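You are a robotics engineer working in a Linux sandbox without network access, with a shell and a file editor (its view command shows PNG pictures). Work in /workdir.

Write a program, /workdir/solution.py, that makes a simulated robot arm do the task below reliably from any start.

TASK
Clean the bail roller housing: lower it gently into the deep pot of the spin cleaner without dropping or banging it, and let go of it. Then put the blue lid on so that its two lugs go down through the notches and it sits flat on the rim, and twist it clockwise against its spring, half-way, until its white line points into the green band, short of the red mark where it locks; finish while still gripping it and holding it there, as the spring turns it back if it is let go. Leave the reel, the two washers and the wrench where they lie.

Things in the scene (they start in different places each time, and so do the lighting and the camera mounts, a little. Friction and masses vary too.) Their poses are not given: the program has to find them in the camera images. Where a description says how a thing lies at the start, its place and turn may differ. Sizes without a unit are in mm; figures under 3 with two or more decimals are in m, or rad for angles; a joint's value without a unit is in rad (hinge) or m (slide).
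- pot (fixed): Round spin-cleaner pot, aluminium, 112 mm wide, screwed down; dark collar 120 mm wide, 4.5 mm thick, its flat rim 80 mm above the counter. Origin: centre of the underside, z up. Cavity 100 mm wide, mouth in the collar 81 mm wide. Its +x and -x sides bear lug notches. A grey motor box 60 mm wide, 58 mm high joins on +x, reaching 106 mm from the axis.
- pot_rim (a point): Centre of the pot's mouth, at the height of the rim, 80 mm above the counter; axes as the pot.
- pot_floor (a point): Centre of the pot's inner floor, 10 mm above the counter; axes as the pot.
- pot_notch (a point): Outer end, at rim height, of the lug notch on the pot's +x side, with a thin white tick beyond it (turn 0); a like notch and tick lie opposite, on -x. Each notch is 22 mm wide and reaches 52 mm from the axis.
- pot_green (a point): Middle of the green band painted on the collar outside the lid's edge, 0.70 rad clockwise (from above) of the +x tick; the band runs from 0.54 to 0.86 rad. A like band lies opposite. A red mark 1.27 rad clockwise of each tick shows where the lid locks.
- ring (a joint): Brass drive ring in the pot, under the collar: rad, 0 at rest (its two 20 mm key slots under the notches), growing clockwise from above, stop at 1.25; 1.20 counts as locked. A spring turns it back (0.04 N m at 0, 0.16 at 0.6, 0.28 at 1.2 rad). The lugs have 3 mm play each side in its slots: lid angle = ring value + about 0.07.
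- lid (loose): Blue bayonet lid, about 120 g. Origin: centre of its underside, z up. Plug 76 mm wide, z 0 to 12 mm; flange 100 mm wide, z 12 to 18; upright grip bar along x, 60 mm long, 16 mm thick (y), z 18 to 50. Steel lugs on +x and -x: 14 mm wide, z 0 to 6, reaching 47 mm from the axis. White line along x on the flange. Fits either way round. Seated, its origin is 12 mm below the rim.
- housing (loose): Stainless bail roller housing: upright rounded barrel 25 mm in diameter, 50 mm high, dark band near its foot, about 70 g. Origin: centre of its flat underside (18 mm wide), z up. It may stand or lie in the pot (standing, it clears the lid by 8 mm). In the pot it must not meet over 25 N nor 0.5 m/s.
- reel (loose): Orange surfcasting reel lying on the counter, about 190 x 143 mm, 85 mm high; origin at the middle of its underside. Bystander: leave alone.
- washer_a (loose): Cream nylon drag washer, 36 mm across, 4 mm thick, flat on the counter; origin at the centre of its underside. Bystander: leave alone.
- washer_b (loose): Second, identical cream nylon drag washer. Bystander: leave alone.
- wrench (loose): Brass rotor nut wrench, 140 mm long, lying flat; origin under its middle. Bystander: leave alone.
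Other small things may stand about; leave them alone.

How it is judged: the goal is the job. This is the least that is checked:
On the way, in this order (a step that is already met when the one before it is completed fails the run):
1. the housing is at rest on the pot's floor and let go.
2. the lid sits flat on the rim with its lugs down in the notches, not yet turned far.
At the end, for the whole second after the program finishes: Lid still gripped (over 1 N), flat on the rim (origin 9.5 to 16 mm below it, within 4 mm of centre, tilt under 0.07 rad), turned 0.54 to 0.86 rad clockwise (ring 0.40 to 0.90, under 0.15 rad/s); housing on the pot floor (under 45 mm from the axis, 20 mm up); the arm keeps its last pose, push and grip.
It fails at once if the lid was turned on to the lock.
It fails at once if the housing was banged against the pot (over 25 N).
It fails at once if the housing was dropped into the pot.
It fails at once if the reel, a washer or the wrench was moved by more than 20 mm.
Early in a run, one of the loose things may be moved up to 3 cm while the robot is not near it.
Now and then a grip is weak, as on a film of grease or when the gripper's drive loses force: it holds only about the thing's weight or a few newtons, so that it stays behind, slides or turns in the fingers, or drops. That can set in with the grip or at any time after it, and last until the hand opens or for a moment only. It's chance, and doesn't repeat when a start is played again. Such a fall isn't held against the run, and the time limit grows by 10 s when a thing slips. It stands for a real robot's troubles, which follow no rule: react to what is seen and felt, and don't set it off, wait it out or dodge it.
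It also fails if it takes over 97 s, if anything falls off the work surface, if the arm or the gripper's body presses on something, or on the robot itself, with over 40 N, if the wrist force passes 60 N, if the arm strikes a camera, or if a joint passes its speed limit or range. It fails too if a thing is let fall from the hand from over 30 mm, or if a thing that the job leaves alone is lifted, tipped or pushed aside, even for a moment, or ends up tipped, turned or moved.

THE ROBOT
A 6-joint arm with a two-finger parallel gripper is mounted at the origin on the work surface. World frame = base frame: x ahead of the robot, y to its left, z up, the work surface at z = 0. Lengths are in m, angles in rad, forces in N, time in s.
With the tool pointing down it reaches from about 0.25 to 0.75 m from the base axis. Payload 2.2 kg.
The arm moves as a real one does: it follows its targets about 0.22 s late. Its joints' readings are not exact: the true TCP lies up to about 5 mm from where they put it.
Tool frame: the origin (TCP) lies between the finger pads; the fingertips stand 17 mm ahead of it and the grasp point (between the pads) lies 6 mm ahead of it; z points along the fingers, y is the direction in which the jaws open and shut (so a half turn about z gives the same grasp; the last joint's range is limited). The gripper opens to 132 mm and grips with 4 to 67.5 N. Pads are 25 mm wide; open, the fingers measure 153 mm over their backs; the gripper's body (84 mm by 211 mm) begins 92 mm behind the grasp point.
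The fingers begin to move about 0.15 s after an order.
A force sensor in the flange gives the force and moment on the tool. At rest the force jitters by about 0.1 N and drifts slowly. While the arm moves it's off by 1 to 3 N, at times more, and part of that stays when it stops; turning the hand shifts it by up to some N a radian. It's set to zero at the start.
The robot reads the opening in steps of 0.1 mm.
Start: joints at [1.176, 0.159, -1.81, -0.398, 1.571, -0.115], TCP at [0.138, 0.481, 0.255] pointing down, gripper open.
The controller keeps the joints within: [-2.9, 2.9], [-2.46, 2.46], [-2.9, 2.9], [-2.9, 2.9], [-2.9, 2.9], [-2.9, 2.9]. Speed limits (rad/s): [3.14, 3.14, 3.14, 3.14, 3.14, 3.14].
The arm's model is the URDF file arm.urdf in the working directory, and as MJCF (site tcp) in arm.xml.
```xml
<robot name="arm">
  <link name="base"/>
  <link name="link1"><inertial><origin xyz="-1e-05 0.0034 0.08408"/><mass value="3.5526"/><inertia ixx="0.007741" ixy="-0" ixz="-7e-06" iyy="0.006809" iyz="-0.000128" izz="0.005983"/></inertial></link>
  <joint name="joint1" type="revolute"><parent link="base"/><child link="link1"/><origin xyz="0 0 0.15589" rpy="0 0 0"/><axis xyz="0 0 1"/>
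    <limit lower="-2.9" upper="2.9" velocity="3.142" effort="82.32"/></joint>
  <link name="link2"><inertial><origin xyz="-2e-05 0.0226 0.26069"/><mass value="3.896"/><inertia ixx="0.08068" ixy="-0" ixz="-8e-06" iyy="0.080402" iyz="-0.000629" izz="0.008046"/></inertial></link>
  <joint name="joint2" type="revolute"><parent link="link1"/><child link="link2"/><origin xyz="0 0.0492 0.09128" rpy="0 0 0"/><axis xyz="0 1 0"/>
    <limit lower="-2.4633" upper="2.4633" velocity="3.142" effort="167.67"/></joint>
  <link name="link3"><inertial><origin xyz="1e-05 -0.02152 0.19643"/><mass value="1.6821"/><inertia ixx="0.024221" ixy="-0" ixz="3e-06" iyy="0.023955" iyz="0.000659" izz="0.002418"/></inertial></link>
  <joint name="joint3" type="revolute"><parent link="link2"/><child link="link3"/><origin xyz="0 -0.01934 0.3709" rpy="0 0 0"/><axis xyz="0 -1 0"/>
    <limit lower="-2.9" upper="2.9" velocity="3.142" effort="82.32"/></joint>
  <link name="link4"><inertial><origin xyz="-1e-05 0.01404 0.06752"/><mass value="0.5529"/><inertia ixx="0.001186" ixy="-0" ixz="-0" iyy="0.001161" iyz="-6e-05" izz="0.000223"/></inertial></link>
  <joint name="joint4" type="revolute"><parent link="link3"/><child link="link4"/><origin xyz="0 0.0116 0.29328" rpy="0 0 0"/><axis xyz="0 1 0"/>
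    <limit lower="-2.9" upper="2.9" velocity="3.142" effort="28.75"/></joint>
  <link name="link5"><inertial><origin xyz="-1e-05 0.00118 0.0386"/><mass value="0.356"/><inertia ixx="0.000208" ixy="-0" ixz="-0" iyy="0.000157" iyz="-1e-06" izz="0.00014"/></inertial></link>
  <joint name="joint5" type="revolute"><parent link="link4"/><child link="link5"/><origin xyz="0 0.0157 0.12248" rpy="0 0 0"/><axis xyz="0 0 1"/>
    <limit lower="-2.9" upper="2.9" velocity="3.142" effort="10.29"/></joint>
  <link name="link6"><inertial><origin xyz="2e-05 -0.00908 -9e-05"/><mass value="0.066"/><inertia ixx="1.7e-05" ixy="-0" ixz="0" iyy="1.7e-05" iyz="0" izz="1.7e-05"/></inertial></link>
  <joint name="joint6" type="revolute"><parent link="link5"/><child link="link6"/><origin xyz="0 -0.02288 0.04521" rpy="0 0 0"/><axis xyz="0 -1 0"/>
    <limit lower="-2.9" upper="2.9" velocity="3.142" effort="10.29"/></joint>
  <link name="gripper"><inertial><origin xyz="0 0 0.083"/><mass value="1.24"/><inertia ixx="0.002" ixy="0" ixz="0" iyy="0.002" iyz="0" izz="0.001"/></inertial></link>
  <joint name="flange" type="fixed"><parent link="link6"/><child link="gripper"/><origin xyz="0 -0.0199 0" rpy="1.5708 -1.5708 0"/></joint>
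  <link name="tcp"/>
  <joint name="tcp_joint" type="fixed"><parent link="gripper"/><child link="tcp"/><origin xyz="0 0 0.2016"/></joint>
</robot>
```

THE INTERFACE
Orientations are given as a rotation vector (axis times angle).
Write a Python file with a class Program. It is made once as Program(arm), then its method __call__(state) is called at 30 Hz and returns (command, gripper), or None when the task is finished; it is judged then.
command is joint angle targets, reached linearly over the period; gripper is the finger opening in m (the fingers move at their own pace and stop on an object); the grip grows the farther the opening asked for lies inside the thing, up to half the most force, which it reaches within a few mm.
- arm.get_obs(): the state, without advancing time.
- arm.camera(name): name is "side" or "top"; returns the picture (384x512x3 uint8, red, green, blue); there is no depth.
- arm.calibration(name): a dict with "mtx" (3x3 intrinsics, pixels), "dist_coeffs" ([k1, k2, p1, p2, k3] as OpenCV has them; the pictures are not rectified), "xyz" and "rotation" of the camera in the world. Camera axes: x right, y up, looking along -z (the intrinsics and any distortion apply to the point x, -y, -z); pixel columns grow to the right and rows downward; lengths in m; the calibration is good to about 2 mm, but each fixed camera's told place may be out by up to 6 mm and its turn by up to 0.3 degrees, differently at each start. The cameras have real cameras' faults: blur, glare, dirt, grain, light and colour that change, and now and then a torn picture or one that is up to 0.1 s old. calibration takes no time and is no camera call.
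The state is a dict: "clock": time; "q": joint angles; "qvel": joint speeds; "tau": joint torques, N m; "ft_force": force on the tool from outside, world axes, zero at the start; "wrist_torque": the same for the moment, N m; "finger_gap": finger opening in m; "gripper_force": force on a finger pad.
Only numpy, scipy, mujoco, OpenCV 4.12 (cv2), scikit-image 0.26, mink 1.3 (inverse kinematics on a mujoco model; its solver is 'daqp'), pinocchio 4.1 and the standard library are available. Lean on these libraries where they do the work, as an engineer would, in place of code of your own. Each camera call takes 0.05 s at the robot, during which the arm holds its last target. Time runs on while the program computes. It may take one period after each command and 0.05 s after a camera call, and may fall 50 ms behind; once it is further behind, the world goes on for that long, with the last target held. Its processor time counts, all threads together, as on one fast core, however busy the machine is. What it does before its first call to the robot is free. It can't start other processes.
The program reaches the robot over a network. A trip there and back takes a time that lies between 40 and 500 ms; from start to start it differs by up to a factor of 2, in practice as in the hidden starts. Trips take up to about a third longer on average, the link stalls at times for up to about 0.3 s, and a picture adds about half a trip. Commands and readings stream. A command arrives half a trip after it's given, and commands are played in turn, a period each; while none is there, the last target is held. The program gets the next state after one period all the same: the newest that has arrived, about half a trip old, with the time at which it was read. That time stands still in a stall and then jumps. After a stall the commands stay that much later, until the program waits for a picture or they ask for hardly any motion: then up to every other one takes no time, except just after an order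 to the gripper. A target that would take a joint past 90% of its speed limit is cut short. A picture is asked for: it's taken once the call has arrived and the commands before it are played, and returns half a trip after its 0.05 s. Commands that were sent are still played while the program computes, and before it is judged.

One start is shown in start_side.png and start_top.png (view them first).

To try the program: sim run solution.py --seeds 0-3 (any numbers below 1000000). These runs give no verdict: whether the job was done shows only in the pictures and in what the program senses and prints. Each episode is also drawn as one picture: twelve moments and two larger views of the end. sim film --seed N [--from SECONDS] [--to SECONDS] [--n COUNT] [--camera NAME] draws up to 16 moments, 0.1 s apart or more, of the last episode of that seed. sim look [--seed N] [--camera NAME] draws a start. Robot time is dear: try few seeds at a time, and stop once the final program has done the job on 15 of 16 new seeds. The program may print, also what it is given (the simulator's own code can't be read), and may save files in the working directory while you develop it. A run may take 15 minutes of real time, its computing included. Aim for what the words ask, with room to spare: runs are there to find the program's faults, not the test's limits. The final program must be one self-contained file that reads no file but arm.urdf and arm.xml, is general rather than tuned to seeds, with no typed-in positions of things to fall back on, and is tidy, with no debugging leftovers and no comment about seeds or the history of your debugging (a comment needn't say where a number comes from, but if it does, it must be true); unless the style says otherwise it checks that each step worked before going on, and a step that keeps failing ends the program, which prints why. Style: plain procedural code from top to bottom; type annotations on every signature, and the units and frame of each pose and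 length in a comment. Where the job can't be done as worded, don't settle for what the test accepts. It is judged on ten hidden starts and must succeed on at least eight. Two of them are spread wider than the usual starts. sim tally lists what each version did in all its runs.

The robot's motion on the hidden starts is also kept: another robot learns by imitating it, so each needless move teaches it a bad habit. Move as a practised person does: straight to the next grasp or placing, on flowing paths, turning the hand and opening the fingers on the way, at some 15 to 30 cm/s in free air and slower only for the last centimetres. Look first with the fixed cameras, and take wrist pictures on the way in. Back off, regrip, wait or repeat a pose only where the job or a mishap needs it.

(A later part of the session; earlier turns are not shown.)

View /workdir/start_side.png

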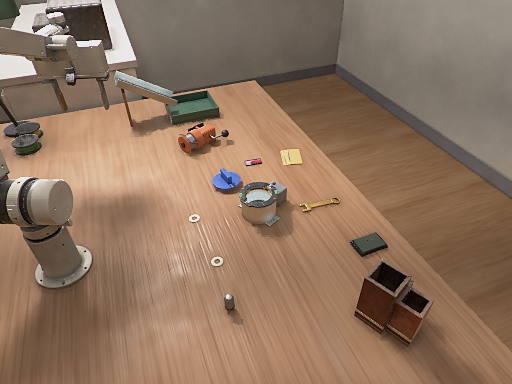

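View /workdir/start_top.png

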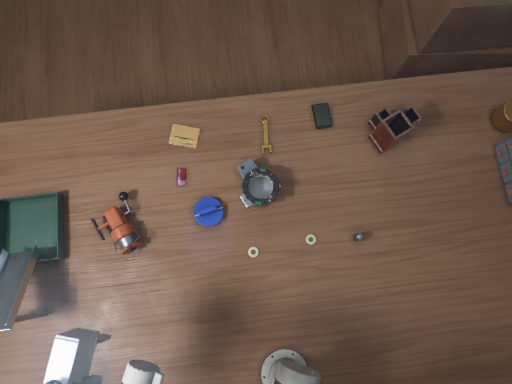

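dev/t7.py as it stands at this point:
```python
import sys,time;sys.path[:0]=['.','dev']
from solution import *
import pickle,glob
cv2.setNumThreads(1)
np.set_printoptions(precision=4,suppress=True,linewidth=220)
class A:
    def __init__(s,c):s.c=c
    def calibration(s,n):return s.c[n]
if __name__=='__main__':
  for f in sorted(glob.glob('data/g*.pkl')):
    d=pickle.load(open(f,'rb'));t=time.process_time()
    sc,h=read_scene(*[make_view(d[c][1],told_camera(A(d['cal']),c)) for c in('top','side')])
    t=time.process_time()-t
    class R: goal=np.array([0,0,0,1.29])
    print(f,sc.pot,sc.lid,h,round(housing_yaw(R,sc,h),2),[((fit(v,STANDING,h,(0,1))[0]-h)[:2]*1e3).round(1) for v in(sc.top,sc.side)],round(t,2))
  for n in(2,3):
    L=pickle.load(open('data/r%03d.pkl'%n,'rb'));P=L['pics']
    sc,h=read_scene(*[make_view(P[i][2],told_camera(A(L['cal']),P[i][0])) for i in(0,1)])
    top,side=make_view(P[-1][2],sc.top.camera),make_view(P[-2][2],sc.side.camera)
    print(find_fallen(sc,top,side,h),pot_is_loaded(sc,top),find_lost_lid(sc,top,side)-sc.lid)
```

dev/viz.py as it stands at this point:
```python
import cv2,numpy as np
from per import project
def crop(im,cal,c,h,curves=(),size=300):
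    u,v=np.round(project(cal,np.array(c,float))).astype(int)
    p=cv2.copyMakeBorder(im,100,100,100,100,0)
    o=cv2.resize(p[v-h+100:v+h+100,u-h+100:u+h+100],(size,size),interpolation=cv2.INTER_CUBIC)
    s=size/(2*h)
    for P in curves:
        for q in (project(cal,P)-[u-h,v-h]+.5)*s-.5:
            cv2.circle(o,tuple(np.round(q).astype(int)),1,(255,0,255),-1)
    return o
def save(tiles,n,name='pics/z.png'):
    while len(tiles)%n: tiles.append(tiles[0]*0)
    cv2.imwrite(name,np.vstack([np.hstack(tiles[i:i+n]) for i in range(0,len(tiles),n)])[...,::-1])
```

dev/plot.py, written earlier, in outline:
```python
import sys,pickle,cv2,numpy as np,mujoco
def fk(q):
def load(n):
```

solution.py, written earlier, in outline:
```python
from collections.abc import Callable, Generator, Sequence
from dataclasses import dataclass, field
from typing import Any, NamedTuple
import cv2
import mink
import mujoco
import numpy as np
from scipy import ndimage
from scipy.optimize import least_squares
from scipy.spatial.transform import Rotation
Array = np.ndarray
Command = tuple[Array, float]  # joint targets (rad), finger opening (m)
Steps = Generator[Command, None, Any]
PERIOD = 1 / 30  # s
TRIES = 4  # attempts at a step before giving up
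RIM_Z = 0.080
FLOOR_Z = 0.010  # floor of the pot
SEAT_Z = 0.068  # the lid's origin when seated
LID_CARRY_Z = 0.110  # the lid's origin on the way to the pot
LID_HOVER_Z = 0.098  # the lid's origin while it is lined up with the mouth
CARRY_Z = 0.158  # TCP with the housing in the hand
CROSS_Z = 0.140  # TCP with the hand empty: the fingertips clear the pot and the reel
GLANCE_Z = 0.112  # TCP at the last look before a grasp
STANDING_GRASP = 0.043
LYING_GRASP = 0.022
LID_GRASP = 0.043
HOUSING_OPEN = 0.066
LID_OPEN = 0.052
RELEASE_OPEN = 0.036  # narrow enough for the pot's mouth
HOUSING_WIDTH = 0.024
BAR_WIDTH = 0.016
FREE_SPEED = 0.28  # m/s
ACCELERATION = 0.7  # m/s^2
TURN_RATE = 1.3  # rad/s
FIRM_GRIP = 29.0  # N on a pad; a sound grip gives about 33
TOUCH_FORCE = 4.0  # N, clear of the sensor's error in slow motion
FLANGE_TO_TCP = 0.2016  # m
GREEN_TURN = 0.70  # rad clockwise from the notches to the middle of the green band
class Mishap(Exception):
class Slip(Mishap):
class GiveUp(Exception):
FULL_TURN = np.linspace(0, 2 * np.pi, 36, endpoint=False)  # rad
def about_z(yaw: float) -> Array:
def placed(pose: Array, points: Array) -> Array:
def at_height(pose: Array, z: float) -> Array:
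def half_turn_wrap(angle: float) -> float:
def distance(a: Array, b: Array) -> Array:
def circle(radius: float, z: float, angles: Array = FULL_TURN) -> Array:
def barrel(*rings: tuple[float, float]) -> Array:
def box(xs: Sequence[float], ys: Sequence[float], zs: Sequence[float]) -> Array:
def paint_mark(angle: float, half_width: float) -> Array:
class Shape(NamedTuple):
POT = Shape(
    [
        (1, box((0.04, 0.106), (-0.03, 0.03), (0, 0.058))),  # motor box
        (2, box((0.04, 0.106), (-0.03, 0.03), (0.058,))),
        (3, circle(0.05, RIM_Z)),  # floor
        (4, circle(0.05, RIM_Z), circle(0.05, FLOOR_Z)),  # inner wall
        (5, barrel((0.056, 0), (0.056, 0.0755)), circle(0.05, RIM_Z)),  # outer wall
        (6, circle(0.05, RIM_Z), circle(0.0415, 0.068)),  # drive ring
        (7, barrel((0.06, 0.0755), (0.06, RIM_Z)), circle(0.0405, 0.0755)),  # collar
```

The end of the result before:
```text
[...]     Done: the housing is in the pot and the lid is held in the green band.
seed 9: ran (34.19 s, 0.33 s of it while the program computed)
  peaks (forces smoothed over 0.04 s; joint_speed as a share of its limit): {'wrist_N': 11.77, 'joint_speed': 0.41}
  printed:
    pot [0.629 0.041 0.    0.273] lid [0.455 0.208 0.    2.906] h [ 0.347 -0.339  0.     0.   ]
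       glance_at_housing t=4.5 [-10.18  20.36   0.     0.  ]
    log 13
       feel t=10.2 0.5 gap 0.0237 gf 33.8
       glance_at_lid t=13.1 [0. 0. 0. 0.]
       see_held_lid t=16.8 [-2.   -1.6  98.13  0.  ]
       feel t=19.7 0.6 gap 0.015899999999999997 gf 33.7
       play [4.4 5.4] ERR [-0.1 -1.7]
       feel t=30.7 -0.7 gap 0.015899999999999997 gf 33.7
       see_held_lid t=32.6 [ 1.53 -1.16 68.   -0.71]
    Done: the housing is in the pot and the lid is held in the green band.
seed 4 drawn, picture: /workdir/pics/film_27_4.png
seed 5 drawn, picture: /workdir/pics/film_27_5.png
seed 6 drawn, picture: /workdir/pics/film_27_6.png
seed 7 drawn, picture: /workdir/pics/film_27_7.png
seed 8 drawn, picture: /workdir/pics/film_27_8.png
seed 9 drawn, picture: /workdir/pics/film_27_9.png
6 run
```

```bash
cd /workdir; python dev/plot.py 10 16 26; cat > dev/t9.py <<'E'
import sys;sys.path[:0]=['.','dev']
from t7 import *
from viz import save
import solution as S
from plot import load
np.set_printoptions(precision=1)
C=[]
for n in range(5,40):
    try: L,D=load(n)
    except Exception: break
    if 'truth' not in L or n==7: continue
    i,hold,hand,r=L['held'][0]
    if n<9: hold+=.0008
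    cams=[Camera(*c) for c in L['scene']['cams']]
    C.append((n,make_view(L['pics'][i][2],cams[1]),make_view(L['pics'][i+1][2],cams[0]),hand,hold,L['scene']['pot'],L['truth'],make_view(L['pics'][1][2],cams[1])))
def ev(name,f):
    e=np.array([(c[3][:2]-(f(*c[1:6],c[7])[:2]-c[5][:2])-c[6])*1e3 for c in C]); print(name,'x',e[:,0],'y',e[:,1],'sd',e.std(0).round(2),'mean',e.mean(0))
def crop(v,p,h=28,curve=None):
    u,w=np.round(project(v.camera,p)).astype(int);o=cv2.resize(v.rgb[w-h:w+h,u-h:u+h].astype(np.uint8),(392,392),interpolation=cv2.INTER_CUBIC)
    for q in (project(v.camera,curve)-[u-h,w-h]+.5)*7-.5: cv2.circle(o,tuple(np.round(q).astype(int)),1,(255,0,255),-1)
    return o
if __name__=='__main__':
  for g in(0,.2,.27,.3,.333):
    ev(g,lambda s,t,hand,hold,pot,b:fit(s,LID,hand-[0,0,hold,0],(0,1),np.eye(3)-g,hand_bodies(hand,.016,s.camera))[0])
  ev('B-R',lambda s,t,hand,hold,pot,b:fit(s,LID,hand-[0,0,hold,0],(0,1),np.array([[-.5],[-.5],[1]]),hand_bodies(hand,.016,s.camera))[0])
  ev('B-G',lambda s,t,hand,hold,pot,b:fit(s,LID,hand-[0,0,hold,0],(0,1),np.array([[0],[-1],[1]]),hand_bodies(hand,.016,s.camera))[0])
  T=[]
  for n,s,t,hand,hold,pot,tr,b in C:
    p=np.r_[pot[:2]+hand[:2]-tr,hand[2]-hold]
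    T+=[crop(v,p+[0,0,.01],curve=p+np.vstack([circle(.05,.018),circle(.05,.012)])) for v in(s,t)]
  save(T,6)
E
OPENBLAS_NUM_THREADS=1 python dev/t9.py
```

View /workdir/pics/p.png

View /workdir/pics/z.png

```text
0 x [ 0.4 -0.7  1.5 -0.  -0.9 -0.6  0.5  2.1  0.1] y [ 1.4 -2.4  0.5 -1.3 -2.5 -2.8 -1.3 -0.6  3.5] sd [1. 2.] mean [ 0.3 -0.6]
0.2 x [-0.1 -0.9  0.8 -0.3 -0.9 -0.2  0.2  0.6 -0.8] y [ 1.8 -1.2 -0.  -1.  -2.2 -2.9 -1.3 -1.3  2.1] sd [0.6 1.6] mean [-0.2 -0.7]
0.27 x [ 0.1 -0.8  1.1 -0.2 -1.   0.3  0.5  0.7 -0.7] y [ 2.  -1.   0.1 -0.8 -2.1 -2.6 -0.7 -0.9 -0. ] sd [0.7 1.2] mean [ 0.  -0.7]
0.3 x [-0.5 -0.8  1.4  0.1 -1.4  0.2  0.4 -0.1 -1.2] y [ 1.9 -0.7  0.2 -0.7 -2.4 -2.7 -0.7 -1.7 -0.7] sd [0.8 1.3] mean [-0.2 -0.8]
0.333 x [-0.2 -0.6  1.7 -0.2 -0.8  0.5  0.4  0.1 -1.2] y [ 2.  -0.7 -0.  -0.8 -2.6 -2.  -0.6 -0.9 -0.6] sd [0.8 1.2] mean [-0.  -0.7]
B-R x [ 0.2 -0.6  1.8 -0.  -1.3  0.   0.5 -0.1 -1.4] y [ 2.2 -0.9 -0.7 -1.  -3.1 -2.4 -0.6 -1.1 -0.5] sd [0.9 1.4] mean [-0.1 -0.9]
B-G x [-0.2 -0.9  1.5 -0.2 -1.5  0.4  0.4  0.1 -1.6] y [ 2.  -1.3 -0.2 -1.4 -2.4 -2.7 -0.5 -1.3 -1.1] sd [0.9 1.3] mean [-0.2 -1. ]
```

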